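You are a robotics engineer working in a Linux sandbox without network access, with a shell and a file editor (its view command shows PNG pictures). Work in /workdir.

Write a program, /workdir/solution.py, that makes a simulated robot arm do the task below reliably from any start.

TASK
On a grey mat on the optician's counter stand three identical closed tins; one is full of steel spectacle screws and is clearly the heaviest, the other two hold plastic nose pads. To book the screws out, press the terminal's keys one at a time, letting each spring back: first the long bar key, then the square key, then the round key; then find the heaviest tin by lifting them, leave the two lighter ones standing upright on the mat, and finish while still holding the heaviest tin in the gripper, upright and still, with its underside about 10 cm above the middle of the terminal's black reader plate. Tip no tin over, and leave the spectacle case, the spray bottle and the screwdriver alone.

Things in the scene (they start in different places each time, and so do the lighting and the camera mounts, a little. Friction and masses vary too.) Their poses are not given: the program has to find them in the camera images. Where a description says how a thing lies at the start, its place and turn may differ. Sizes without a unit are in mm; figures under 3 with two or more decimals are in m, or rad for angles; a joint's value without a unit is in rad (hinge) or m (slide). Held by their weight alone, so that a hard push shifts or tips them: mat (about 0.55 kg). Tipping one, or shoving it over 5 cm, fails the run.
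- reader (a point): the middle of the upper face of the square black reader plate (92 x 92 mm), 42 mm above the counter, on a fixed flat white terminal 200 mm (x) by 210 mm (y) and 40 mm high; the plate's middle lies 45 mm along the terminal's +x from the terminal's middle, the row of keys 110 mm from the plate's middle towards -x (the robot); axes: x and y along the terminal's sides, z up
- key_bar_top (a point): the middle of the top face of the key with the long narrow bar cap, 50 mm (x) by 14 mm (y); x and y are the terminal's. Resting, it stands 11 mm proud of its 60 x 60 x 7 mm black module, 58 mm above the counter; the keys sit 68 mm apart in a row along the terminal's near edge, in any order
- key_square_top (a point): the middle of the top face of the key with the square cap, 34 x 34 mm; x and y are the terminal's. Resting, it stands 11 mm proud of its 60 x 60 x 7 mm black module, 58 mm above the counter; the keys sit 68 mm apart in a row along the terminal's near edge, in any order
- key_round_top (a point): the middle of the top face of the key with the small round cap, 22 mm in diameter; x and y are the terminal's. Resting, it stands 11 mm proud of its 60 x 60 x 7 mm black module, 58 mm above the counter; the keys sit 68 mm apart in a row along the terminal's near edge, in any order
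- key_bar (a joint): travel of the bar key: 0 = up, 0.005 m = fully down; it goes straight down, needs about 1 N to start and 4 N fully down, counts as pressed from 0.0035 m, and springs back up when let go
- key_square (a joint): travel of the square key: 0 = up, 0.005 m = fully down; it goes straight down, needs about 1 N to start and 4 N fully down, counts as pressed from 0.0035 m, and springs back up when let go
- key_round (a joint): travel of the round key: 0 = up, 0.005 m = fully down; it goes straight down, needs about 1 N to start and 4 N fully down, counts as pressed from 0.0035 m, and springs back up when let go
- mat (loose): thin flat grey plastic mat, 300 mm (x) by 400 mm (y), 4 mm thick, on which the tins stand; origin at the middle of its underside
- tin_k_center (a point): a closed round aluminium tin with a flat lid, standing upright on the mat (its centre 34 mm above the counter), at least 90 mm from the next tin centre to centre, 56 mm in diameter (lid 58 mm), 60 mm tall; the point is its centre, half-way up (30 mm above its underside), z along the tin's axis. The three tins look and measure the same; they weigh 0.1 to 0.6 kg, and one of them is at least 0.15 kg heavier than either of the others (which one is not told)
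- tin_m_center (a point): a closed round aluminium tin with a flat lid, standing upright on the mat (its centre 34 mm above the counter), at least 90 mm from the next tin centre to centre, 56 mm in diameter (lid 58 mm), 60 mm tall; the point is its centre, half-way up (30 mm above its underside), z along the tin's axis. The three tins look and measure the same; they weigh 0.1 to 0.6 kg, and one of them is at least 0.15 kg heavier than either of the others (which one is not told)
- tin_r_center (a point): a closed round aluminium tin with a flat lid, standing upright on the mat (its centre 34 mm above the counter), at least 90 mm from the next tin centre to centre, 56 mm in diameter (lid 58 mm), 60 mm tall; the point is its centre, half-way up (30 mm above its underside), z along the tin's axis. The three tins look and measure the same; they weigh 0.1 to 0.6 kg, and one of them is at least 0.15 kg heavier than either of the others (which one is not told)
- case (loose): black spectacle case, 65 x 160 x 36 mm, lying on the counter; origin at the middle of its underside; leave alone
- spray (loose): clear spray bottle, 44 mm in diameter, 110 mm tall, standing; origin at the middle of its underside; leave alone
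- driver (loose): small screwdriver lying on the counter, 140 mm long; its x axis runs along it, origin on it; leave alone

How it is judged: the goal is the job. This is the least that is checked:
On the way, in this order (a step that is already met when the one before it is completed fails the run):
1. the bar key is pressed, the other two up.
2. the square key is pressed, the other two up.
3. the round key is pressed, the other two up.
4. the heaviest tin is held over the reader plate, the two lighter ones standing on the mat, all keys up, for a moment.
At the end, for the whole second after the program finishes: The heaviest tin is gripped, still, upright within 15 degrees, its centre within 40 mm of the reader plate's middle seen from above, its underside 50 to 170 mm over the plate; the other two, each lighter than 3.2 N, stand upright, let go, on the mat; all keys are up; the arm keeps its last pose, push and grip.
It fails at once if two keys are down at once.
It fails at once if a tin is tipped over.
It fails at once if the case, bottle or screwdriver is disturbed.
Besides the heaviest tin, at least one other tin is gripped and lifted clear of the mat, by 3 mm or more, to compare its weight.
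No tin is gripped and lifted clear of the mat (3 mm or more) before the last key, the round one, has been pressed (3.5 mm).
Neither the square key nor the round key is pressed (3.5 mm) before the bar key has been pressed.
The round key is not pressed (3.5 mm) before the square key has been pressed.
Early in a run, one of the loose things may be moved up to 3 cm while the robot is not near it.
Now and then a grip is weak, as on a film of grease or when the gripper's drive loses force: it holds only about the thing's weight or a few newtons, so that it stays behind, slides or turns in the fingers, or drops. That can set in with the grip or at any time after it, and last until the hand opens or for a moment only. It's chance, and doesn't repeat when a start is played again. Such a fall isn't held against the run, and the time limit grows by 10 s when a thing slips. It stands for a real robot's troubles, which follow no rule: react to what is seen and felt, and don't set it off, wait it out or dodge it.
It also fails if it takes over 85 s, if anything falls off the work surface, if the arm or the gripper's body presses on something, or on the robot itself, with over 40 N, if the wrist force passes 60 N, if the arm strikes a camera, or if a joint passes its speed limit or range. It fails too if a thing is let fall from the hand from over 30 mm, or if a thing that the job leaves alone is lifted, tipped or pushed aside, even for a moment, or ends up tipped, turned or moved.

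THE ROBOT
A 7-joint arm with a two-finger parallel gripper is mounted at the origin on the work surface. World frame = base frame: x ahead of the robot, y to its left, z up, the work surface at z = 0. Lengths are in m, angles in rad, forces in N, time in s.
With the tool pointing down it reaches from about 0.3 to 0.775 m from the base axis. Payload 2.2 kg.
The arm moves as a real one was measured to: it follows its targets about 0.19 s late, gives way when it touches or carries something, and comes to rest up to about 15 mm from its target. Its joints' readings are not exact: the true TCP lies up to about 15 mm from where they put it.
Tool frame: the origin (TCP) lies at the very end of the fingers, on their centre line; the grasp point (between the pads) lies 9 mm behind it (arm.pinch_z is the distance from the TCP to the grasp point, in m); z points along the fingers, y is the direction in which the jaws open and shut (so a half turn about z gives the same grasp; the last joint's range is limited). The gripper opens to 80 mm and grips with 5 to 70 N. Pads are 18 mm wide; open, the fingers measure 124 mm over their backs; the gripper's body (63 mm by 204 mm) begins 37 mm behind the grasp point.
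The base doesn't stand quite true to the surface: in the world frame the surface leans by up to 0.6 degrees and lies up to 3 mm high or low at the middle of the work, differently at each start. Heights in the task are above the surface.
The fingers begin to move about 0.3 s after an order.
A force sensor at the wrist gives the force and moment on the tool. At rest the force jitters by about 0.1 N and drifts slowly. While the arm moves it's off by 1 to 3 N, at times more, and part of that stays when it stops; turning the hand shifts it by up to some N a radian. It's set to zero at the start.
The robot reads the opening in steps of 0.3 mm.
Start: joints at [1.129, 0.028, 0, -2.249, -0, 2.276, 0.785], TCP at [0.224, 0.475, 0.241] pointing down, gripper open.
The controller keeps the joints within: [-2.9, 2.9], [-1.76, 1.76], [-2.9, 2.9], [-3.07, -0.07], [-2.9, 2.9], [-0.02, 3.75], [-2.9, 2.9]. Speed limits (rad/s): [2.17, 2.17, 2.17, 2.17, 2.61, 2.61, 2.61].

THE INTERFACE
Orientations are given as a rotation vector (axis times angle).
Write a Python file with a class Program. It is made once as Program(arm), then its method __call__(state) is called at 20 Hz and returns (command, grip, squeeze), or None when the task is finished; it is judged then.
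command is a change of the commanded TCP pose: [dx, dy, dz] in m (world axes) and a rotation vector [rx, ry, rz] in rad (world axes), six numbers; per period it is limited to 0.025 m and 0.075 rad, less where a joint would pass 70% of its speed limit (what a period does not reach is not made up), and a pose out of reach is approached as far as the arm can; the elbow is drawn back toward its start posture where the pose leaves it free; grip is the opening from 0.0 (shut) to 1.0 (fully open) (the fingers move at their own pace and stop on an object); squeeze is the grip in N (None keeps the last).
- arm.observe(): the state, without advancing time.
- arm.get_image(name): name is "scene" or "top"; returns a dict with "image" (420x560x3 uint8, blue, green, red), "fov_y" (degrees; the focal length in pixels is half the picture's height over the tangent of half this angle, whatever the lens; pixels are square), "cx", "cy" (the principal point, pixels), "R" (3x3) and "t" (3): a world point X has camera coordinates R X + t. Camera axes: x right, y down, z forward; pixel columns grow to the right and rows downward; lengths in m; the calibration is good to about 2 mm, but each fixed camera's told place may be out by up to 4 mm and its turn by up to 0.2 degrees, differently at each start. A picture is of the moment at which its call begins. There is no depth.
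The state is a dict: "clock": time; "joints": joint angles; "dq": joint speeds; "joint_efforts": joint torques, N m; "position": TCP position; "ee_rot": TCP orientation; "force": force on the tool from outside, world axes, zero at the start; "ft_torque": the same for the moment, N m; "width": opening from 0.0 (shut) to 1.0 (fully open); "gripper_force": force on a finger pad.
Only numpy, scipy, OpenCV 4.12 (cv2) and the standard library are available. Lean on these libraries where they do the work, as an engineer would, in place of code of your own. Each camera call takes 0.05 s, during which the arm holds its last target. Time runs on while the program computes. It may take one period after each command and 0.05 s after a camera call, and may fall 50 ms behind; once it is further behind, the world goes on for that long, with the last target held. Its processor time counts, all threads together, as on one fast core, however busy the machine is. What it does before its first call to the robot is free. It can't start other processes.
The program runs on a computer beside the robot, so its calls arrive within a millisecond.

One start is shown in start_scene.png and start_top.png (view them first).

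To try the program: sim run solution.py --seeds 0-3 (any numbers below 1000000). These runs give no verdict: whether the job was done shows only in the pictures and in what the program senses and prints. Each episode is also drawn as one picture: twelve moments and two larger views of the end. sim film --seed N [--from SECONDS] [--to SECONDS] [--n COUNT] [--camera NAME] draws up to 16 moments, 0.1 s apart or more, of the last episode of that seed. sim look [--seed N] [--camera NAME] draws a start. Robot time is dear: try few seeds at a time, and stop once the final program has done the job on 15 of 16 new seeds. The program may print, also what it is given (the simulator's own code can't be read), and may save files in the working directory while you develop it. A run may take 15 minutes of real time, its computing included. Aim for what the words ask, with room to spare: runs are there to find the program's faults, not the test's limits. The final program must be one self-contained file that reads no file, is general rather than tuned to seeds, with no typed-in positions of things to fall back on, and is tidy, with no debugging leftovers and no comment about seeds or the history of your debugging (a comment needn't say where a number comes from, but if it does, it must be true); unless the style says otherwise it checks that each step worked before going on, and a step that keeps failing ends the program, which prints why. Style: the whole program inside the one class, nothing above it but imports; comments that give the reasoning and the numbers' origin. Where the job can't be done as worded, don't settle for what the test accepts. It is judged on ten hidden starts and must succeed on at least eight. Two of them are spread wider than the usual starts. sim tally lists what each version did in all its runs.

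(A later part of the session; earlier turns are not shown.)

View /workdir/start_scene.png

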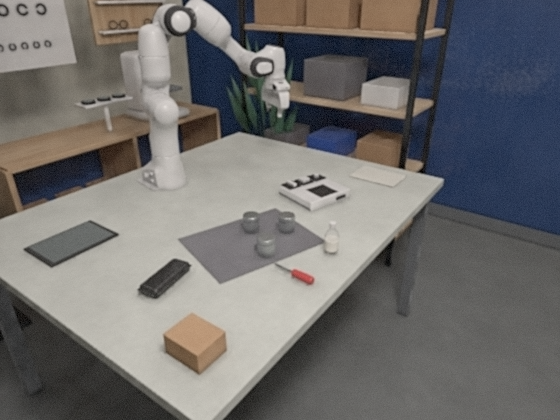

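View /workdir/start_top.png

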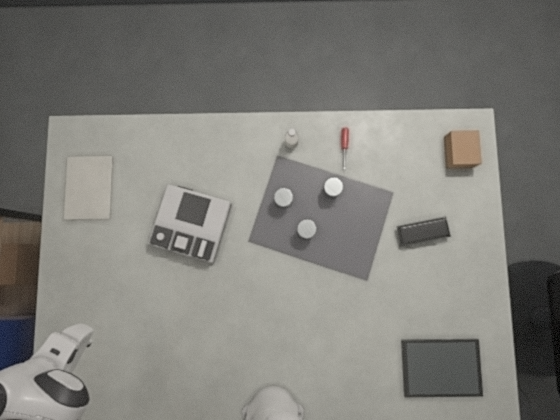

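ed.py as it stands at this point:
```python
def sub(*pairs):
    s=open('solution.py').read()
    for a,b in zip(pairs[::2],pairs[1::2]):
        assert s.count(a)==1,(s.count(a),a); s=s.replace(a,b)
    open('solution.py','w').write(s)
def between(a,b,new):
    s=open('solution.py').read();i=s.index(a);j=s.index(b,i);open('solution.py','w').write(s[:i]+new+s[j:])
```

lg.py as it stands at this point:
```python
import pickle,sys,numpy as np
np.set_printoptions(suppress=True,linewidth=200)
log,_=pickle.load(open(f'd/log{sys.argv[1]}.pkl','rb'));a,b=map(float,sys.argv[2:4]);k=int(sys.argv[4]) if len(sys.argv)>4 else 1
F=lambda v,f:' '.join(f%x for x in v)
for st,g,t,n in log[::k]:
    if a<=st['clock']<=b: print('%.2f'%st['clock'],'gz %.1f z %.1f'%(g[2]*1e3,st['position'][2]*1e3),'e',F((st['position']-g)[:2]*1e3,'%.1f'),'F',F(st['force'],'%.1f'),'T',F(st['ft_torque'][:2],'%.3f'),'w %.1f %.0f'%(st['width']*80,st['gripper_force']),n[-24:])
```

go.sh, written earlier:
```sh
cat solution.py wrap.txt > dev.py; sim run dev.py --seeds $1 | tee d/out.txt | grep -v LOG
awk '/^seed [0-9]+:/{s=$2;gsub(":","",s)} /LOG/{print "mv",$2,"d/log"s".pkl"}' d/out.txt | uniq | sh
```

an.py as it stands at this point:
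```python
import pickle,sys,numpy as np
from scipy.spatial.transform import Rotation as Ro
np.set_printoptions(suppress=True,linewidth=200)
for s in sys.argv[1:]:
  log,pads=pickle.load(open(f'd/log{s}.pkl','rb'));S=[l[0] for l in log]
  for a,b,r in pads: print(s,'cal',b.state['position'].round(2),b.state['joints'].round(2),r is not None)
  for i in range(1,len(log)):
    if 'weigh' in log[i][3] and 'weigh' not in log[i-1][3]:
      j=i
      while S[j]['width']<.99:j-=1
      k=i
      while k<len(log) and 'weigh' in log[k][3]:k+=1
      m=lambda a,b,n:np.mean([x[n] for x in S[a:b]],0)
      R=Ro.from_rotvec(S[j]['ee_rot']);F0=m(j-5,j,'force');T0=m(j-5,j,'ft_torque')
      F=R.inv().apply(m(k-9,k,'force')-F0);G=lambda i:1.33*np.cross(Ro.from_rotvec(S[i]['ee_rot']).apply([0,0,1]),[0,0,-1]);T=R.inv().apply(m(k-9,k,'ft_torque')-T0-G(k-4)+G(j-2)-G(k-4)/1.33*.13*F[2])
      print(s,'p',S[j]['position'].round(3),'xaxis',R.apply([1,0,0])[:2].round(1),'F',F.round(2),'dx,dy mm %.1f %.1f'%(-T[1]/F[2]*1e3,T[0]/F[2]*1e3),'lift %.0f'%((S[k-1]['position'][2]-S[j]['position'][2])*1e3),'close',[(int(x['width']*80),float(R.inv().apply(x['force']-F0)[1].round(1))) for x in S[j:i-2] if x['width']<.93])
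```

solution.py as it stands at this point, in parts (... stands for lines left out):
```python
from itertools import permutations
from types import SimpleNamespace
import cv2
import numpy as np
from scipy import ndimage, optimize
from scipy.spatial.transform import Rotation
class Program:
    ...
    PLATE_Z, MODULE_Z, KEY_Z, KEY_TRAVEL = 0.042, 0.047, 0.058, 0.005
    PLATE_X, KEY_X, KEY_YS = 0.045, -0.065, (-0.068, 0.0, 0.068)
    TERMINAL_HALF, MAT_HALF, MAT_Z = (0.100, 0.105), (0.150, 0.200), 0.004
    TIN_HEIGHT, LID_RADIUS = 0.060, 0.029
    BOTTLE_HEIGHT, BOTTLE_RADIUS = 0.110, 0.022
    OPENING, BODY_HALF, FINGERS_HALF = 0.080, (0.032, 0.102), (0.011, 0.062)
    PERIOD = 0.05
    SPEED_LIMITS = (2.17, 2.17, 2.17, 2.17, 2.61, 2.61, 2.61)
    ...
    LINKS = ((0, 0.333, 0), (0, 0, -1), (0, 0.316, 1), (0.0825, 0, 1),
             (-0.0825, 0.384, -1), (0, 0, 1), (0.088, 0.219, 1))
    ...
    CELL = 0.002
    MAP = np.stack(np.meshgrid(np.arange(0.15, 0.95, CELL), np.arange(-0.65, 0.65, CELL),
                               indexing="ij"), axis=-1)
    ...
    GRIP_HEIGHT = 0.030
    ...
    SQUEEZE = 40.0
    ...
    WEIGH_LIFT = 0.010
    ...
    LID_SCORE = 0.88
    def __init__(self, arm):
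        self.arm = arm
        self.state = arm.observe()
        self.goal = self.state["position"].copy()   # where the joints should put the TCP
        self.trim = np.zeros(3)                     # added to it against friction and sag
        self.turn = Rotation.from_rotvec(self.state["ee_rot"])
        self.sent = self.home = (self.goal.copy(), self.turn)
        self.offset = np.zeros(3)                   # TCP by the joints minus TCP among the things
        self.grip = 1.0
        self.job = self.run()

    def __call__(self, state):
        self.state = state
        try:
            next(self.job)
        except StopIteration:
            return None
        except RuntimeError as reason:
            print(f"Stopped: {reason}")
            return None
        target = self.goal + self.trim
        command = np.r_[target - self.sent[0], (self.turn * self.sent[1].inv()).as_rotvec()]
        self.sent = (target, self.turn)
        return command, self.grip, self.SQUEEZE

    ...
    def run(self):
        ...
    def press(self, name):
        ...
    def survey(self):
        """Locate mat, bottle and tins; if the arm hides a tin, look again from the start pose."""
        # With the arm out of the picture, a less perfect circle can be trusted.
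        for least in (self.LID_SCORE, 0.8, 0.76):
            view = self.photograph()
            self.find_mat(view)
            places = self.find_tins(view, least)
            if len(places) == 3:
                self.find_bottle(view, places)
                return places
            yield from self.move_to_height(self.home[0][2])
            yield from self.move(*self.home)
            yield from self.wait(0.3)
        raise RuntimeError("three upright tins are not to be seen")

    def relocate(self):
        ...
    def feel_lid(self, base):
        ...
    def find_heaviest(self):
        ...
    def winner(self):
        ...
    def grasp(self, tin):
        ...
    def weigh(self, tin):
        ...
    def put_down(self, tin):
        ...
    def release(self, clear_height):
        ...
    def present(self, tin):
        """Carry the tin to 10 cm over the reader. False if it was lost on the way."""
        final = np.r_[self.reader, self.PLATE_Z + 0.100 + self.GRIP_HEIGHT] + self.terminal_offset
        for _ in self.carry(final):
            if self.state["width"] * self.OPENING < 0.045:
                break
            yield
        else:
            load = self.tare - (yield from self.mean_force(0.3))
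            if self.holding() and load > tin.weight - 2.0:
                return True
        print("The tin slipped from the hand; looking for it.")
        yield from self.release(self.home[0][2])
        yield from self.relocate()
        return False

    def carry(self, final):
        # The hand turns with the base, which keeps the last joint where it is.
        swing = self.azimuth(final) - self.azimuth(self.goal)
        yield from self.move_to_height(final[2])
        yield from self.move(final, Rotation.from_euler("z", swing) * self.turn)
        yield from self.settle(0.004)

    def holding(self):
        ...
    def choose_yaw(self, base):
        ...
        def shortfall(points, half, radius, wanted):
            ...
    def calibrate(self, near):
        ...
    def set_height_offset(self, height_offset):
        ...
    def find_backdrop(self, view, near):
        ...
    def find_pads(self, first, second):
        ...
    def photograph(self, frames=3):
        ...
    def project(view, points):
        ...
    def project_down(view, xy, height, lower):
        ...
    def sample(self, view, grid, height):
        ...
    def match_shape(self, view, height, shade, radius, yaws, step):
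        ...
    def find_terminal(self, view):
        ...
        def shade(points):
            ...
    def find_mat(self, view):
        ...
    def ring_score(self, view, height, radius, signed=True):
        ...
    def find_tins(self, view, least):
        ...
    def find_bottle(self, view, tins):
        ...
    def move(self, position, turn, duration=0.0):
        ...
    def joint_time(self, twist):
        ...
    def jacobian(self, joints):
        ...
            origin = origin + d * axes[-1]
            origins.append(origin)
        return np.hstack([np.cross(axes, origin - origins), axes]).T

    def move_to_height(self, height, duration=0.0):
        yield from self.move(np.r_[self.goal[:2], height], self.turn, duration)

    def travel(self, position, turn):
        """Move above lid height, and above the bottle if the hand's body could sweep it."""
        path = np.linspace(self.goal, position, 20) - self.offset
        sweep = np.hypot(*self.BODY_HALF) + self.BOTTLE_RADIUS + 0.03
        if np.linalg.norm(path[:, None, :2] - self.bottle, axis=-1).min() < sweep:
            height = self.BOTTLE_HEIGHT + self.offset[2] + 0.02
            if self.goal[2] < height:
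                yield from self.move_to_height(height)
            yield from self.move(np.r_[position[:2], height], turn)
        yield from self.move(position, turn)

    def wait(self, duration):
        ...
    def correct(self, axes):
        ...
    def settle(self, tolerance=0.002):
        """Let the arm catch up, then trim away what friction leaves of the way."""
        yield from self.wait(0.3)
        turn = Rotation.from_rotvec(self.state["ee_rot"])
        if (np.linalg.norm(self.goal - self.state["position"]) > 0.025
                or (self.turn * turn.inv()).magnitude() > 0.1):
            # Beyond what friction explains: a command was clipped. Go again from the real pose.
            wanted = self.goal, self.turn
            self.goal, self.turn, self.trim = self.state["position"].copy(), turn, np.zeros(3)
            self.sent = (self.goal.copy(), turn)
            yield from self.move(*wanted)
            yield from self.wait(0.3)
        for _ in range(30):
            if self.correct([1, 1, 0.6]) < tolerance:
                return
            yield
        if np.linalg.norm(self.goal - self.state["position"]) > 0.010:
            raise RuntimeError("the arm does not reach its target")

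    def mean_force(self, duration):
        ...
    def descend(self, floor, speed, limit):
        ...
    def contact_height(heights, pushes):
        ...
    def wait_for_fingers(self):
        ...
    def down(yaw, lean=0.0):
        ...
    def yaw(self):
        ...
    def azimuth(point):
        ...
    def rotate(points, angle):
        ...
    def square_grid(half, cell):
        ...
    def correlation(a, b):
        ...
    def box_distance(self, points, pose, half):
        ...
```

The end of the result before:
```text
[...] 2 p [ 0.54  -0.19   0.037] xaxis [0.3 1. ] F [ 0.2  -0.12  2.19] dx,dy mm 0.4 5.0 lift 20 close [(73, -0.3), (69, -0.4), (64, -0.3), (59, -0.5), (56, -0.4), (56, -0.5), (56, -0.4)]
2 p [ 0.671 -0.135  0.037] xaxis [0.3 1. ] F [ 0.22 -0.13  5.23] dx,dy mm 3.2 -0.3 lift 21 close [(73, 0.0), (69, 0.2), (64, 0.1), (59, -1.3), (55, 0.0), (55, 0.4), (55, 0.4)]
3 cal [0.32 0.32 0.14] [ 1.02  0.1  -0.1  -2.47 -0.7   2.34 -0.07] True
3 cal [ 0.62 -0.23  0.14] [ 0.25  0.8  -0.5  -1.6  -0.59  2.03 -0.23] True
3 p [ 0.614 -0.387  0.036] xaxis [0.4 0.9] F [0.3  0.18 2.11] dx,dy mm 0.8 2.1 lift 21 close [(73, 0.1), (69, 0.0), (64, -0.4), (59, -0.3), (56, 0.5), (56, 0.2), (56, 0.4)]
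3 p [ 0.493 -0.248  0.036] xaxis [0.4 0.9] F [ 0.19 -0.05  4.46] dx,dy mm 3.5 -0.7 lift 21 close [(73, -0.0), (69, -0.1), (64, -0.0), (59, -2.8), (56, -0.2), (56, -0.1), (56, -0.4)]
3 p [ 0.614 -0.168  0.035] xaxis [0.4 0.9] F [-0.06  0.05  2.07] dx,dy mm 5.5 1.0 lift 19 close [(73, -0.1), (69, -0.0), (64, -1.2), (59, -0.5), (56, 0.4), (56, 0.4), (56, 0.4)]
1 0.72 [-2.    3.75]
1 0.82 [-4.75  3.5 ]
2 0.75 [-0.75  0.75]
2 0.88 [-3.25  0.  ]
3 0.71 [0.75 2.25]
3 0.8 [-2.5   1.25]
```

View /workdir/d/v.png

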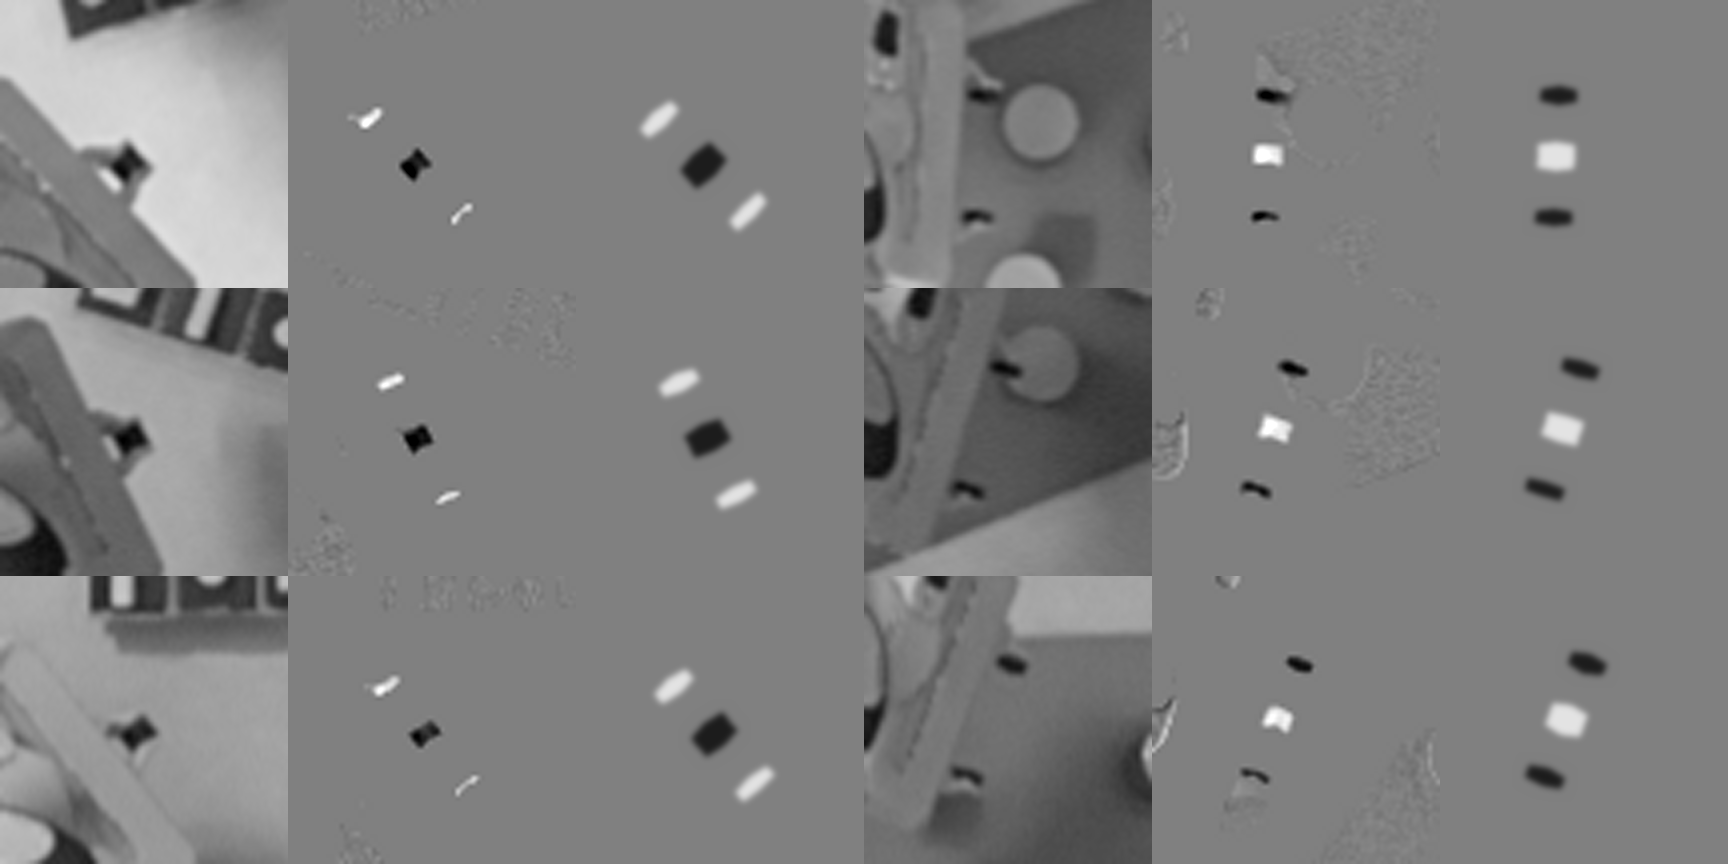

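```bash
cd /workdir; python3 - <<'E'
from ed import *
sub('''            load = self.tare - (yield from self.mean_force(0.3))
            if self.holding() and load > tin.weight - 2.0:
''','''            yield from self.wait(0.3)
            if self.holding():
''',
'''            yield from self.move_to_height(self.home[0][2])
            yield from self.move(*self.home)
            yield from self.wait(0.3)
''','''            # Swinging 0.7 rad to the left takes the arm some 0.3 m aside.
            heading = min(self.azimuth(self.goal) + 0.7, 1.5)
            yield from self.move_to_height(max(self.goal[2], self.BOTTLE_HEIGHT + 0.04))
            yield from self.swing_to(np.r_[self.rotate((0.48, 0), heading), 0.2])
            yield from self.wait(0.2)
''','look again from the start pose.','move aside and look again.',
'self.sent = self.home = (','self.sent = (','self.release(self.home[0][2])','self.release(final[2])',
'''        # The hand turns with the base, which keeps the last joint where it is.
        swing = self.azimuth(final) - self.azimuth(self.goal)
''','','self.move(final, Rotation.from_euler("z", swing) * self.turn)','self.swing_to(final)',
'''    def travel(''','''    def swing_to(self, position):
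        """Move with the hand turning along with the base, which spares the last joint."""
        swing = self.azimuth(position) - self.azimuth(self.goal)
        yield from self.move(position, Rotation.from_euler("z", swing) * self.turn)

    def travel(''')
E
sed -i "s/^            print('   %.1f'.*/            if n[1:2] in(['feel_lid'],['present']): print('   %.1f'%st['clock'],n[1:3],'off',(s.offset*1e3).round(1))/" wrap.txt
cat > sl.py <<'E'
import pickle,sys,numpy as np
for s in sys.argv[1:]:
  log,_=pickle.load(open(f'd/log{s}.pkl','rb'));seg=[];o=[]
  for st,g,t,n in log+[(0,0,0,'')]:
    if('weigh' in n or 'put_down' in n or 'present' in n) and not any(k in n for k in('release','relocate')): seg.append(st)
    elif seg:
      w=[x['width']*80 for x in seg];f=[x['gripper_force'] for x in seg];o.append('%.1f-%.1f w%.1f-%.1f f%.0f-%.0f'%(seg[0]['clock'],seg[-1]['clock'],min(w),max(w),min(f),max(f)));seg=[]
  print(s,' | '.join(o))
E
sh go.sh 4-9 | grep -v 'key went'; python3 sl.py 1 2 3 4 5 6 7 8 9;  python3 an.py 4 5 6 7 8 9 | cut -c1-150
```

```text
seed 4: ran (53.27 s, 0.62 s of it while the program computed)
  peaks (forces smoothed over 0.04 s; joint_speed as a share of its limit): {'wrist_N': 11.01, 'joint_speed': 0.53}
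  printed:
       16.6 ['feel_lid', 'travel'] off [ 9.3 -2.2  7.2]
    A tin weighs 2.52 N.
    A tin weighs 1.96 N.
    A tin weighs 4.92 N.
       48.3 ['present'] off [ 5.3 -9.1  8. ]
    Done: the heaviest tin is held over the reader.
seed 5: ran (65.07 s, 0.72 s of it while the program computed)
  peaks (forces smoothed over 0.04 s; joint_speed as a share of its limit): {'wrist_N': 11.12, 'joint_speed': 0.54}
  printed:
       15.4 ['feel_lid', 'travel'] off [ 7.  -2.9  5.1]
    A tin weighs 4.60 N.
    A tin weighs 1.87 N.
    A tin weighs 2.17 N.
       59.6 ['present'] off [ 6.7 -7.2  2.2]
    Done: the heaviest tin is held over the reader.
seed 6: ran (59.69 s, 0.69 s of it while the program computed)
  peaks (forces smoothed over 0.04 s; joint_speed as a share of its limit): {'wrist_N': 10.73, 'joint_speed': 0.51}
  printed:
       15.3 ['feel_lid', 'travel'] off [10.2 -0.8  7.6]
    A tin weighs 2.06 N.
    A tin weighs 5.65 N.
    A tin weighs 2.07 N.
       54.8 ['present'] off [ 7.1 -7.   7.1]
    Done: the heaviest tin is held over the reader.
seed 7: ran (64.57 s, 0.72 s of it while the program computed)
  peaks (forces smoothed over 0.04 s; joint_speed as a share of its limit): {'wrist_N': 10.77, 'joint_speed': 0.54}
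  printed:
       16.5 ['feel_lid', 'travel'] off [10.8 -0.4  9.4]
    A tin weighs 1.33 N.
    A tin weighs 4.44 N.
    A tin weighs 1.52 N.
       58.9 ['present'] off [ 6.  -6.6  4. ]
    Done: the heaviest tin is held over the reader.
seed 8: ran (55.24 s, 0.64 s of it while the program computed)
  peaks (forces smoothed over 0.04 s; joint_speed as a share of its limit): {'wrist_N': 10.18, 'joint_speed': 0.53}
  printed:
       16.7 ['feel_lid', 'travel'] off [ 7.  -1.7  3.9]
    A tin weighs 1.94 N.
    A tin weighs 1.69 N.
    A tin weighs 4.76 N.
       50.3 ['present'] off [ 4.6 -6.8  3.7]
    Done: the heaviest tin is held over the reader.
seed 9: ran (64.63 s, 0.63 s of it while the program computed)
  peaks (forces smoothed over 0.04 s; joint_speed as a share of its limit): {'wrist_N': 10.81, 'joint_speed': 0.52}
  printed:
       15.3 ['feel_lid', 'travel'] off [ 1.5 -2.2  2.9]
    A tin weighs 2.16 N.
    A tin weighs 5.55 N.
    A tin weighs 1.91 N.
       58.9 ['present'] off [ -2.1 -10.4   5.2]
    Done: the heaviest tin is held over the reader.
seed 4 drawn, picture: /workdir/pics/film_29_4.png
seed 5 drawn, picture: /workdir/pics/film_29_5.png
seed 6 drawn, picture: /workdir/pics/film_29_6.png
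seed 7 drawn, picture: /workdir/pics/film_29_7.png
seed 8 drawn, picture: /workdir/pics/film_29_8.png
seed 9 drawn, picture: /workdir/pics/film_29_9.png
6 run
1 28.8-31.8 w56.3-56.3 f40-40 | 37.9-41.3 w56.3-56.3 f40-40 | 49.0-52.0 w56.3-56.3 f40-40 | 58.6-62.6 w56.1-56.1 f40-40
2 31.1-34.1 w56.1-56.3 f40-40 | 40.3-43.3 w56.1-56.1 f40-40 | 48.9-54.6 w55.8-55.8 f40-40
3 28.9-32.0 w56.1-56.1 f40-40 | 37.8-40.9 w56.3-56.3 f40-40 | 46.4-49.3 w56.1-56.1 f40-40 | 55.0-59.3 w56.3-56.3 f40-40
4 29.0-32.1 w56.6-57.3 f7-40 | 37.9-41.0 w56.3-56.3 f40-40 | 46.4-51.9 w56.3-56.3 f40-40
5 30.4-33.6 w56.3-56.3 f40-40 | 40.8-43.8 w55.6-55.6 f44-44 | 50.7-53.7 w56.1-56.1 f40-40 | 59.6-63.7 w56.1-56.1 f40-40
6 28.0-31.1 w56.3-56.3 f40-40 | 36.9-40.4 w56.1-56.1 f40-40 | 45.7-48.7 w56.3-56.3 f40-40 | 54.8-58.3 w56.3-56.3 f40-40
7 31.5-34.5 w56.1-56.1 f40-40 | 40.2-43.3 w56.3-56.3 f40-40 | 50.1-53.1 w56.1-56.1 f40-40 | 58.9-63.2 w56.1-56.1 f40-40
8 30.7-33.8 w56.1-56.8 f14-40 | 39.6-42.6 w56.1-56.1 f40-40 | 48.4-53.9 w56.1-56.1 f40-40
9 31.3-34.1 w56.1-57.1 f18-40 | 40.2-43.4 w56.1-56.1 f40-40 | 50.2-53.4 w56.3-56.3 f40-40 | 58.9-63.3 w56.3-56.3 f40-40
4 cal [0.41 0.26 0.14] [ 0.9   0.19 -0.19 -2.35 -0.71  2.29 -0.07] True
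4 cal [ 0.51 -0.26  0.15] [ 0.12  0.53 -0.37 -1.96 -0.8   2.02 -0.02] True
4 p [ 0.563 -0.287  0.044] xaxis [0.5 0.9] F [ 0.42 -0.04  2.48] dx,dy mm -1.6 4.6 lift 21 close [(73, -0.1), (69, -0.0), (64, 0.1), (59, -0.9), (56, 
4 p [ 0.524 -0.155  0.043] xaxis [0.7 0.7] F [-0.11 -0.16  1.93] dx,dy mm 9.6 2.8 lift 21 close [(73, -0.1), (69, -0.2), (64, 0.0), (59, -1.7), (56, -
4 p [ 0.614 -0.151  0.043] xaxis [0.7 0.7] F [-0.1   0.09  4.92] dx,dy mm 5.1 -1.5 lift 20 close [(73, 0.0), (69, 0.0), (64, -0.0), (59, -1.4), (56, -
5 cal [0.38 0.33 0.14] [ 0.99  0.24 -0.14 -2.28 -0.66  2.3  -0.13] True
5 cal [0.58 0.02 0.14] [ 0.52  0.46 -0.33 -2.02 -0.71  2.17 -0.12] True
5 p [ 0.535 -0.163  0.038] xaxis [-0.  1.] F [-0.05  0.33  4.57] dx,dy mm 2.0 -1.5 lift 21 close [(73, 0.1), (69, 0.1), (64, 0.1), (59, -3.0), (56, -0
5 p [ 0.678 -0.021  0.037] xaxis [0.9 0.5] F [-0.06 -0.09  1.85] dx,dy mm 1.3 0.9 lift 20 close [(73, -0.1), (69, 0.1), (64, 0.0), (59, -0.1), (55, 0.
5 p [0.468 0.001 0.037] xaxis [0.5 0.9] F [ 0.28 -0.1   2.2 ] dx,dy mm -7.2 -1.7 lift 20 close [(73, 0.0), (69, -0.1), (64, -1.4), (59, -0.9), (56, -0
6 cal [0.38 0.33 0.14] [ 0.98  0.23 -0.14 -2.29 -0.63  2.33 -0.15] True
6 cal [ 0.61 -0.04  0.15] [ 0.47  0.54 -0.38 -1.89 -0.66  2.12 -0.17] True
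6 p [ 0.484 -0.038  0.042] xaxis [0.1 1. ] F [-0.06 -0.05  2.11] dx,dy mm 6.3 7.9 lift 21 close [(73, -0.0), (69, 0.2), (64, -0.1), (59, 0.1), (56, -0
6 p [0.53  0.06  0.042] xaxis [0.6 0.8] F [-0.07  0.17  5.65] dx,dy mm 6.5 -1.9 lift 21 close [(73, -0.1), (69, -0.0), (64, -0.1), (59, -0.1), (56, -0
6 p [0.631 0.059 0.042] xaxis [0.6 0.8] F [-0.06 -0.1   2.07] dx,dy mm 4.4 3.0 lift 20 close [(73, 0.1), (69, -0.2), (64, 0.1), (59, -0.9), (56, -0.3)
7 cal [0.33 0.43 0.14] [ 1.15  0.29 -0.11 -2.2  -0.61  2.32 -0.2 ] True
7 cal [ 0.58 -0.13  0.14] [ 0.39  0.57 -0.45 -1.9  -0.68  2.11 -0.13] True
7 p [ 0.653 -0.192  0.039] xaxis [0.2 1. ] F [0.17 0.05 1.34] dx,dy mm -1.3 4.0 lift 20 close [(73, 0.0), (69, 0.3), (64, -1.3), (59, -0.3), (56, 0.2)
7 p [ 0.527 -0.183  0.039] xaxis [0.3 1. ] F [ 0.06 -0.11  4.48] dx,dy mm 1.2 0.2 lift 20 close [(73, -0.0), (69, 0.0), (64, -0.0), (59, -3.3), (56, -
7 p [ 0.549 -0.047  0.039] xaxis [0.2 1. ] F [-0.05  0.02  1.58] dx,dy mm 3.8 -0.7 lift 19 close [(73, -0.3), (69, -0.2), (64, -0.1), (59, 0.0), (56, 
8 cal [0.43 0.17 0.14] [ 0.77  0.17 -0.21 -2.39 -0.77  2.25  0.01] True
8 cal [ 0.64 -0.08  0.14] [ 0.4   0.66 -0.38 -1.72 -0.64  2.07 -0.21] True
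8 p [ 0.546 -0.175  0.039] xaxis [0.1 1. ] F [0.07 0.14 1.93] dx,dy mm 4.8 4.1 lift 19 close [(73, -0.0), (69, -0.0), (64, -0.1), (59, -0.1), (56, -0.
8 p [ 0.503 -0.06   0.039] xaxis [0.4 0.9] F [-0.13  0.08  1.73] dx,dy mm 8.6 0.8 lift 20 close [(73, 0.0), (69, -0.1), (64, -0.0), (59, -0.7), (56, 0
8 p [ 0.614 -0.051  0.038] xaxis [0.4 0.9] F [0.03 0.04 4.74] dx,dy mm 6.4 -2.2 lift 20 close [(73, -0.3), (69, -0.1), (64, -1.2), (59, -2.2), (56, 0.
9 cal [0.4  0.28 0.14] [ 0.94  0.19 -0.17 -2.35 -0.7   2.3  -0.07] True
9 cal [ 0.52 -0.22  0.14] [ 0.32  0.54 -0.51 -2.   -0.74  2.08 -0.05] True
9 p [ 0.425 -0.364  0.04 ] xaxis [0.5 0.9] F [0.04 0.02 2.17] dx,dy mm 4.2 2.2 lift 21 close [(73, 0.1), (69, -0.0), (64, 0.0), (59, -0.5), (56, -0.3)
9 p [ 0.595 -0.265  0.039] xaxis [0.5 0.9] F [-0.02 -0.    5.53] dx,dy mm 5.6 -1.6 lift 21 close [(73, -0.0), (69, -0.1), (64, 0.0), (59, -0.1), (56, 
9 p [ 0.524 -0.148  0.04 ] xaxis [0.5 0.9] F [-0.04  0.23  1.89] dx,dy mm 8.7 2.0 lift 21 close [(73, 0.0), (69, -0.1), (64, 0.0), (59, -1.4), (56, 0.
```

```bash
cd /workdir; python3 lg.py 4 28.5 32.8 2; echo; python3 lg.py 8 30.4 34.4 2; echo; python3 lg.py 9 31 34.8 2; sim tally
```

```text
28.52 gz 42.0 z 43.8 e 1.5 -0.7 F 0.1 -0.2 -0.0 T -0.010 0.003 w 77.9 0 sp/wait_for_fingers/wait
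28.62 gz 42.0 z 43.8 e 1.5 -0.7 F 0.0 -0.1 -0.1 T -0.018 0.004 w 69.1 0 sp/wait_for_fingers/wait
28.73 gz 42.0 z 43.8 e 1.5 -0.7 F -0.8 0.1 1.0 T 0.074 0.194 w 59.3 1 sp/wait_for_fingers/wait
28.82 gz 42.0 z 43.8 e 1.6 -0.7 F -0.5 0.2 0.4 T 0.083 0.195 w 56.3 40 sp/wait_for_fingers/wait
28.93 gz 42.0 z 43.8 e 1.6 -0.7 F -0.6 0.1 0.4 T 0.083 0.196 w 56.3 40 t/grasp/wait_for_fingers
29.02 gz 44.0 z 43.8 e 1.6 -0.7 F -0.1 0.1 -0.3 T -0.011 0.018 w 57.1 7 find_heaviest/weigh
29.12 gz 48.0 z 43.8 e 1.6 -0.7 F -0.1 0.2 -0.2 T -0.007 0.027 w 57.1 7 find_heaviest/weigh
29.23 gz 52.0 z 43.8 e 1.7 -0.7 F -0.3 0.1 -0.9 T 0.019 0.083 w 57.1 7 find_heaviest/weigh
29.32 gz 56.0 z 44.2 e 2.1 -0.9 F -0.6 -0.0 -1.0 T 0.033 0.092 w 57.1 7 find_heaviest/weigh
29.43 gz 60.0 z 45.2 e 3.2 -1.4 F -0.2 0.3 -1.0 T 0.024 0.090 w 57.3 7 find_heaviest/weigh
29.52 gz 64.0 z 46.9 e 4.5 -2.0 F -0.2 -0.2 -2.6 T -0.020 0.009 w 56.6 40 find_heaviest/weigh
29.62 gz 68.0 z 48.8 e 5.3 -2.4 F -0.0 0.3 -2.4 T -0.005 0.029 w 56.6 40 find_heaviest/weigh
29.73 gz 72.0 z 51.7 e 6.5 -3.0 F 0.2 0.1 -2.7 T -0.001 0.043 w 56.6 40 find_heaviest/weigh
29.82 gz 74.0 z 55.3 e 7.9 -3.7 F 0.5 -0.1 -2.5 T -0.008 0.029 w 56.6 40 find_heaviest/weigh/wait
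29.93 gz 74.0 z 59.3 e 9.0 -4.2 F 0.2 -0.2 -2.3 T -0.014 0.045 w 56.6 40 find_heaviest/weigh/wait
30.02 gz 74.0 z 62.6 e 9.5 -4.5 F 0.2 -0.4 -1.8 T 0.000 0.037 w 56.6 40 find_heaviest/weigh/wait
30.12 gz 74.0 z 64.2 e 9.8 -4.6 F 0.0 0.1 -2.4 T 0.003 0.044 w 56.6 40 find_heaviest/weigh/wait
30.23 gz 74.0 z 64.4 e 9.9 -4.6 F 0.1 0.3 -2.5 T 0.009 0.052 w 56.6 40 find_heaviest/weigh/wait
30.32 gz 74.0 z 64.4 e 9.8 -4.6 F 0.0 0.2 -2.6 T 0.006 0.052 w 56.6 40 eaviest/weigh/mean_force
30.43 gz 74.0 z 64.4 e 9.8 -4.6 F 0.3 0.3 -2.5 T 0.011 0.046 w 56.6 40 eaviest/weigh/mean_force
30.52 gz 74.0 z 64.4 e 9.8 -4.6 F 0.3 0.2 -2.5 T 0.012 0.055 w 56.6 40 eaviest/weigh/mean_force
30.62 gz 74.0 z 64.4 e 9.8 -4.6 F 0.2 0.3 -2.6 T 0.017 0.053 w 56.6 40 eaviest/weigh/mean_force
30.73 gz 74.0 z 64.4 e 9.8 -4.6 F 0.3 0.4 -2.5 T 0.011 0.051 w 56.6 40 eaviest/weigh/mean_force
30.82 gz 74.0 z 64.4 e 9.8 -4.6 F 0.0 0.2 -2.5 T 0.009 0.047 w 56.6 40 _down/descend/mean_force
30.93 gz 74.0 z 64.4 e 9.8 -4.6 F 0.1 0.4 -2.3 T 0.014 0.045 w 56.6 40 _down/descend/mean_force
31.02 gz 71.0 z 64.4 e 9.8 -4.6 F 0.1 0.4 -2.4 T 0.010 0.043 w 56.6 40 eaviest/put_down/descend
31.12 gz 68.0 z 64.4 e 9.8 -4.5 F 0.2 0.2 -2.2 T 0.002 0.037 w 56.6 40 eaviest/put_down/descend
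31.23 gz 65.0 z 63.5 e 8.8 -4.1 F 0.3 0.1 -2.1 T -0.011 0.018 w 56.6 40 eaviest/put_down/descend
31.32 gz 62.0 z 61.4 e 6.4 -3.1 F 0.0 -0.0 -2.0 T -0.009 0.015 w 56.6 40 eaviest/put_down/descend
31.43 gz 59.0 z 58.7 e 3.3 -1.7 F 0.3 0.2 -2.4 T -0.013 0.020 w 56.6 40 eaviest/put_down/descend
31.52 gz 56.0 z 56.1 e 0.3 -0.3 F 0.0 -0.1 -2.3 T -0.019 0.029 w 56.6 40 eaviest/put_down/descend
31.62 gz 53.0 z 54.0 e -2.1 0.9 F -0.0 0.1 -2.1 T -0.015 0.012 w 56.6 40 eaviest/put_down/descend
31.73 gz 50.0 z 52.6 e -3.6 1.7 F -0.1 0.4 -2.4 T -0.021 0.016 w 56.6 40 eaviest/put_down/descend
31.82 gz 47.0 z 51.4 e -4.3 2.1 F 0.1 -0.1 -2.0 T -0.023 0.010 w 56.6 40 eaviest/put_down/descend
31.93 gz 44.0 z 49.5 e -4.4 2.3 F -0.0 -0.3 -2.2 T -0.046 -0.007 w 56.6 40 eaviest/put_down/descend
32.02 gz 41.0 z 46.8 e -4.7 2.4 F 0.2 0.4 -1.9 T -0.032 -0.011 w 56.6 40 eaviest/put_down/descend
32.12 gz 39.5 z 46.0 e -4.4 2.4 F -1.0 0.2 1.2 T 0.033 0.130 w 56.6 40 se/wait_for_fingers/wait
32.23 gz 39.5 z 45.9 e -4.2 2.3 F -1.5 0.5 2.5 T 0.094 0.217 w 56.6 40 se/wait_for_fingers/wait
32.33 gz 39.5 z 45.9 e -4.1 2.3 F -1.3 0.8 2.3 T 0.100 0.213 w 56.6 40 se/wait_for_fingers/wait
32.42 gz 39.5 z 45.9 e -4.1 2.3 F -1.6 0.7 2.5 T 0.105 0.228 w 56.6 40 se/wait_for_fingers/wait
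32.52 gz 39.5 z 45.3 e -4.0 2.2 F -0.4 0.0 -0.1 T -0.010 0.014 w 62.6 0 release/wait_for_fingers
32.62 gz 39.5 z 43.5 e -4.3 2.3 F -0.2 0.1 0.1 T -0.013 0.011 w 72.2 0 release/wait_for_fingers
32.73 gz 39.5 z 42.0 e -4.5 2.4 F 0.3 0.2 -0.1 T -0.013 0.007 w 78.9 0 release/wait_for_fingers

30.46 gz 37.7 z 38.6 e 0.0 0.2 F 0.1 -0.0 0.3 T -0.019 0.107 w 56.1 40 sp/wait_for_fingers/wait
30.56 gz 37.7 z 38.6 e 0.0 0.2 F 0.1 -0.2 0.6 T -0.016 0.120 w 56.1 40 t/grasp/wait_for_fingers
30.66 gz 37.7 z 38.6 e 0.0 0.3 F 0.1 -0.1 0.5 T -0.026 0.125 w 56.1 40 t/grasp/wait_for_fingers
30.76 gz 41.7 z 38.6 e 0.0 0.3 F -0.0 -0.0 0.5 T -0.028 0.127 w 56.1 40 find_heaviest/weigh
30.86 gz 45.7 z 38.7 e 0.1 0.2 F 0.1 -0.2 -0.3 T -0.024 0.147 w 56.1 40 find_heaviest/weigh
30.96 gz 49.7 z 38.8 e 0.3 0.2 F 0.2 -0.1 -1.5 T -0.046 0.028 w 56.1 40 find_heaviest/weigh
31.06 gz 53.7 z 39.2 e 1.0 0.1 F 0.3 0.0 -1.8 T -0.034 0.033 w 56.1 40 find_heaviest/weigh
31.16 gz 57.7 z 40.2 e 2.3 -0.2 F 0.3 0.1 -1.9 T -0.047 0.026 w 56.1 40 find_heaviest/weigh
31.26 gz 61.7 z 42.1 e 3.7 -0.6 F 0.4 0.0 -1.9 T -0.041 0.029 w 56.1 40 find_heaviest/weigh
31.36 gz 65.7 z 45.1 e 5.2 -1.0 F 0.6 -0.3 -1.7 T -0.039 0.040 w 56.1 40 find_heaviest/weigh
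31.46 gz 67.7 z 48.8 e 6.8 -1.4 F 0.5 -0.4 -1.9 T -0.038 0.032 w 56.1 40 find_heaviest/weigh/wait
31.56 gz 67.7 z 52.8 e 7.8 -1.6 F 0.9 -0.0 -1.3 T -0.035 0.047 w 56.1 40 find_heaviest/weigh/wait
31.66 gz 67.7 z 56.2 e 8.4 -1.8 F 0.5 0.0 -1.5 T -0.034 0.048 w 56.1 40 find_heaviest/weigh/wait
31.76 gz 67.7 z 58.0 e 8.8 -1.9 F 0.6 0.0 -1.4 T -0.034 0.047 w 56.1 40 find_heaviest/weigh/wait
31.86 gz 67.7 z 58.2 e 8.9 -1.9 F 0.6 -0.0 -1.9 T -0.041 0.057 w 56.1 40 find_heaviest/weigh/wait
31.96 gz 67.7 z 58.2 e 8.8 -1.9 F 0.4 0.0 -1.8 T -0.027 0.067 w 56.1 40 eaviest/weigh/mean_force
32.06 gz 67.7 z 58.2 e 8.8 -1.9 F 0.6 -0.0 -1.8 T -0.036 0.054 w 56.1 40 eaviest/weigh/mean_force
32.16 gz 67.7 z 58.2 e 8.8 -1.9 F 0.5 -0.1 -1.9 T -0.034 0.053 w 56.1 40 eaviest/weigh/mean_force
32.26 gz 67.7 z 58.2 e 8.8 -1.8 F 0.3 -0.0 -1.9 T -0.033 0.065 w 56.1 40 eaviest/weigh/mean_force
32.36 gz 67.7 z 58.2 e 8.8 -1.8 F 0.5 0.2 -1.8 T -0.029 0.053 w 56.1 40 eaviest/weigh/mean_force
32.46 gz 67.7 z 58.2 e 8.8 -1.8 F 0.4 -0.1 -1.9 T -0.030 0.058 w 56.1 40 _down/descend/mean_force
32.56 gz 67.7 z 58.2 e 8.8 -1.8 F 0.3 -0.1 -2.0 T -0.035 0.046 w 56.1 40 _down/descend/mean_force
32.66 gz 64.7 z 58.2 e 8.8 -1.8 F 0.2 -0.1 -1.8 T -0.029 0.057 w 56.1 40 eaviest/put_down/descend
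32.76 gz 61.7 z 58.2 e 8.8 -1.8 F 0.5 -0.4 -1.5 T -0.032 0.028 w 56.1 40 eaviest/put_down/descend
32.86 gz 58.7 z 57.5 e 7.8 -1.6 F 0.5 -0.2 -2.0 T -0.047 0.023 w 56.6 16 eaviest/put_down/descend
32.96 gz 55.7 z 55.8 e 5.4 -1.2 F 0.3 -0.3 -1.7 T -0.044 0.040 w 56.8 14 eaviest/put_down/descend
33.06 gz 52.7 z 53.7 e 2.4 -0.5 F 0.4 -0.0 -1.6 T -0.052 0.040 w 56.8 14 eaviest/put_down/descend
33.16 gz 49.7 z 51.7 e -0.5 0.2 F 0.7 0.1 -1.7 T -0.042 0.038 w 56.8 14 eaviest/put_down/descend
33.26 gz 46.7 z 50.1 e -2.7 0.7 F 0.2 -0.2 -1.9 T -0.044 0.027 w 56.8 14 eaviest/put_down/descend
33.36 gz 43.7 z 48.5 e -4.0 1.1 F -0.1 -0.0 -1.5 T -0.060 0.032 w 56.8 14 eaviest/put_down/descend
33.46 gz 40.7 z 46.3 e -4.7 1.4 F 0.3 -0.1 -1.5 T -0.051 0.011 w 56.1 40 eaviest/put_down/descend
33.56 gz 37.7 z 43.7 e -5.2 1.6 F 0.3 0.1 -1.3 T -0.057 0.004 w 56.1 40 eaviest/put_down/descend
33.66 gz 34.7 z 40.6 e -5.7 1.8 F 0.5 0.1 -1.6 T -0.055 0.009 w 56.1 40 eaviest/put_down/descend
33.76 gz 31.7 z 38.7 e -5.5 2.0 F 0.3 -0.2 0.2 T -0.058 0.001 w 56.1 40 eaviest/put_down/descend
33.86 gz 31.7 z 38.6 e -4.6 1.7 F -0.6 0.3 3.0 T 0.043 0.201 w 56.1 40 se/wait_for_fingers/wait
33.96 gz 31.7 z 38.6 e -3.6 1.4 F -0.8 0.3 3.6 T 0.056 0.220 w 56.1 40 se/wait_for_fingers/wait
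34.06 gz 31.7 z 38.6 e -3.0 1.2 F -0.9 0.1 3.7 T 0.066 0.238 w 56.1 40 se/wait_for_fingers/wait
34.16 gz 31.7 z 38.5 e -2.8 1.1 F 0.3 -0.4 0.7 T -0.044 0.001 w 58.3 0 se/wait_for_fingers/wait
34.26 gz 31.7 z 36.6 e -3.1 1.1 F 0.5 0.2 0.3 T -0.051 0.016 w 66.9 0 release/wait_for_fingers
34.36 gz 31.7 z 34.3 e -3.3 1.1 F -0.0 0.2 -0.3 T -0.051 0.013 w 76.4 0 release/wait_for_fingers

31.07 gz 39.2 z 39.7 e -0.1 -0.3 F -0.2 0.3 0.4 T 0.029 0.105 w 56.1 40 sp/wait_for_fingers/wait
31.18 gz 39.2 z 39.7 e -0.1 -0.3 F -0.2 0.3 0.4 T 0.027 0.111 w 56.1 40 t/grasp/wait_for_fingers
31.27 gz 41.2 z 39.7 e -0.1 -0.3 F -0.4 0.2 0.4 T 0.036 0.119 w 56.1 40 find_heaviest/weigh
31.38 gz 45.2 z 39.7 e -0.0 -0.3 F -0.5 0.3 0.5 T 0.068 0.147 w 56.1 40 find_heaviest/weigh
31.48 gz 49.2 z 39.8 e 0.0 -0.3 F -0.4 0.1 -1.4 T -0.007 0.080 w 56.1 40 find_heaviest/weigh
31.57 gz 53.2 z 39.9 e 0.2 -0.5 F -0.3 0.2 -2.2 T -0.025 0.045 w 56.6 19 find_heaviest/weigh
31.68 gz 57.2 z 40.5 e 0.9 -1.2 F -0.5 0.1 -2.1 T -0.027 0.054 w 56.6 18 find_heaviest/weigh
31.77 gz 61.2 z 41.8 e 2.0 -2.1 F -0.4 0.0 -2.4 T -0.019 0.061 w 56.8 18 find_heaviest/weigh
31.88 gz 65.2 z 44.2 e 3.1 -3.0 F -0.5 -0.3 -2.1 T -0.010 0.058 w 57.1 18 find_heaviest/weigh
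31.98 gz 69.2 z 47.7 e 4.4 -4.1 F 0.0 -0.2 -2.1 T -0.015 0.045 w 57.1 18 find_heaviest/weigh
32.08 gz 71.2 z 51.5 e 5.3 -4.8 F -0.1 -0.1 -2.3 T -0.024 0.055 w 56.8 40 find_heaviest/weigh/wait
32.17 gz 71.2 z 55.4 e 5.8 -5.2 F -0.1 0.6 -2.2 T -0.014 0.062 w 56.8 40 find_heaviest/weigh/wait
32.27 gz 71.2 z 58.8 e 6.3 -5.6 F -0.0 -0.2 -2.1 T -0.025 0.055 w 56.8 40 find_heaviest/weigh/wait
32.38 gz 71.2 z 60.4 e 6.5 -5.8 F -0.1 -0.1 -2.0 T -0.019 0.060 w 56.8 40 find_heaviest/weigh/wait
32.48 gz 71.2 z 60.7 e 6.6 -5.9 F -0.2 0.0 -2.3 T -0.011 0.074 w 56.8 40 find_heaviest/weigh/wait
32.58 gz 71.2 z 60.7 e 6.5 -5.9 F -0.1 -0.1 -2.3 T -0.015 0.071 w 56.8 40 eaviest/weigh/mean_force
32.67 gz 71.2 z 60.7 e 6.5 -5.9 F -0.3 -0.2 -2.4 T -0.022 0.067 w 56.8 40 eaviest/weigh/mean_force
32.77 gz 71.2 z 60.7 e 6.5 -5.9 F -0.3 -0.3 -2.3 T -0.019 0.059 w 56.8 40 eaviest/weigh/mean_force
32.88 gz 71.2 z 60.7 e 6.5 -5.9 F -0.0 -0.1 -2.4 T -0.020 0.070 w 56.8 40 eaviest/weigh/mean_force
32.98 gz 71.2 z 60.6 e 6.5 -5.9 F -0.1 -0.0 -2.1 T -0.012 0.065 w 56.8 40 eaviest/weigh/mean_force
33.08 gz 71.2 z 60.6 e 6.5 -5.9 F -0.3 -0.2 -2.3 T -0.016 0.071 w 56.8 40 _down/descend/mean_force
33.17 gz 71.2 z 60.6 e 6.5 -5.8 F -0.2 -0.4 -2.2 T -0.023 0.070 w 56.8 40 _down/descend/mean_force
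33.27 gz 68.2 z 60.6 e 6.5 -5.8 F -0.2 -0.2 -2.3 T -0.022 0.064 w 56.8 40 eaviest/put_down/descend
33.38 gz 65.2 z 60.6 e 6.4 -5.8 F -0.2 -0.3 -2.2 T -0.024 0.049 w 56.8 40 eaviest/put_down/descend
33.48 gz 62.2 z 60.0 e 5.7 -5.2 F -0.3 -0.6 -2.2 T -0.033 0.055 w 56.8 40 eaviest/put_down/descend
33.58 gz 59.2 z 58.3 e 3.8 -3.7 F 0.1 0.1 -2.4 T -0.035 0.056 w 56.8 40 eaviest/put_down/descend
33.67 gz 56.2 z 56.3 e 1.5 -1.7 F 0.4 0.1 -2.1 T -0.036 0.061 w 56.8 40 eaviest/put_down/descend
33.77 gz 53.2 z 54.4 e -0.7 0.2 F -0.2 -0.5 -1.7 T -0.033 0.045 w 56.8 40 eaviest/put_down/descend
33.88 gz 50.2 z 52.8 e -2.4 1.7 F -0.2 -0.1 -1.7 T -0.037 0.056 w 56.8 40 eaviest/put_down/descend
33.98 gz 47.2 z 51.1 e -3.4 2.6 F -0.4 -0.3 -1.9 T -0.049 0.030 w 56.8 40 eaviest/put_down/descend
34.08 gz 44.2 z 48.9 e -3.9 3.1 F -0.4 -0.1 -1.8 T -0.046 0.027 w 56.8 40 eaviest/put_down/descend
34.17 gz 42.7 z 48.4 e -3.4 3.0 F -0.9 0.3 2.2 T 0.066 0.142 w 56.8 40 se/wait_for_fingers/wait
34.27 gz 42.7 z 48.3 e -3.1 2.8 F -0.9 0.5 3.2 T 0.107 0.161 w 56.8 40 se/wait_for_fingers/wait
34.38 gz 42.7 z 48.3 e -2.9 2.6 F -0.7 0.4 3.0 T 0.102 0.144 w 56.8 40 se/wait_for_fingers/wait
34.48 gz 42.7 z 48.3 e -2.9 2.6 F -1.0 0.5 3.1 T 0.116 0.161 w 56.8 40 se/wait_for_fingers/wait
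34.58 gz 42.7 z 47.4 e -3.1 2.7 F -0.2 -0.4 -0.2 T -0.033 0.025 w 62.9 0 release/wait_for_fingers
34.67 gz 42.7 z 45.3 e -3.6 3.1 F -0.2 -0.1 -0.1 T -0.034 0.036 w 72.4 0 release/wait_for_fingers
34.77 gz 42.7 z 43.6 e -4.0 3.3 F 0.0 -0.2 -0.4 T -0.035 0.027 w 78.9 0 release/wait_for_fingers
version 1, grab.py: 2 runs, on seeds 0-1; peak wrist force 0 N, highest fall 0 mm, largest shift of a thing to be left alone 0 mm
version 2, grab.py: 14 runs, on seeds 2-15; peak wrist force 0 N, highest fall 0 mm, largest shift of a thing to be left alone 0 mm
version 3, probe.py: 1 runs, on seeds 0; peak wrist force 1 N, highest fall 0 mm, largest shift of a thing to be left alone 0 mm
version 4, dev.py: 1 runs, on seeds 0; peak wrist force 2 N, highest fall 0 mm, largest shift of a thing to be left alone 0 mm
version 5, dev.py: 1 runs, on seeds 0; peak wrist force 13 N, highest fall 0 mm, largest shift of a thing to be left alone 0 mm
version 6, dev.py: 1 runs, on seeds 0; peak wrist force 13 N, highest fall 0 mm, largest shift of a thing to be left alone 0 mm
version 7, dev.py: 3 runs, on seeds 1-3; peak wrist force 11 N, highest fall 0 mm, largest shift of a thing to be left alone 0 mm
version 8, dev.py: 6 runs, on seeds 4-9; peak wrist force 11 N, highest fall 0 mm, largest shift of a thing to be left alone 0 mm
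The program as it stands hasn't run.
```

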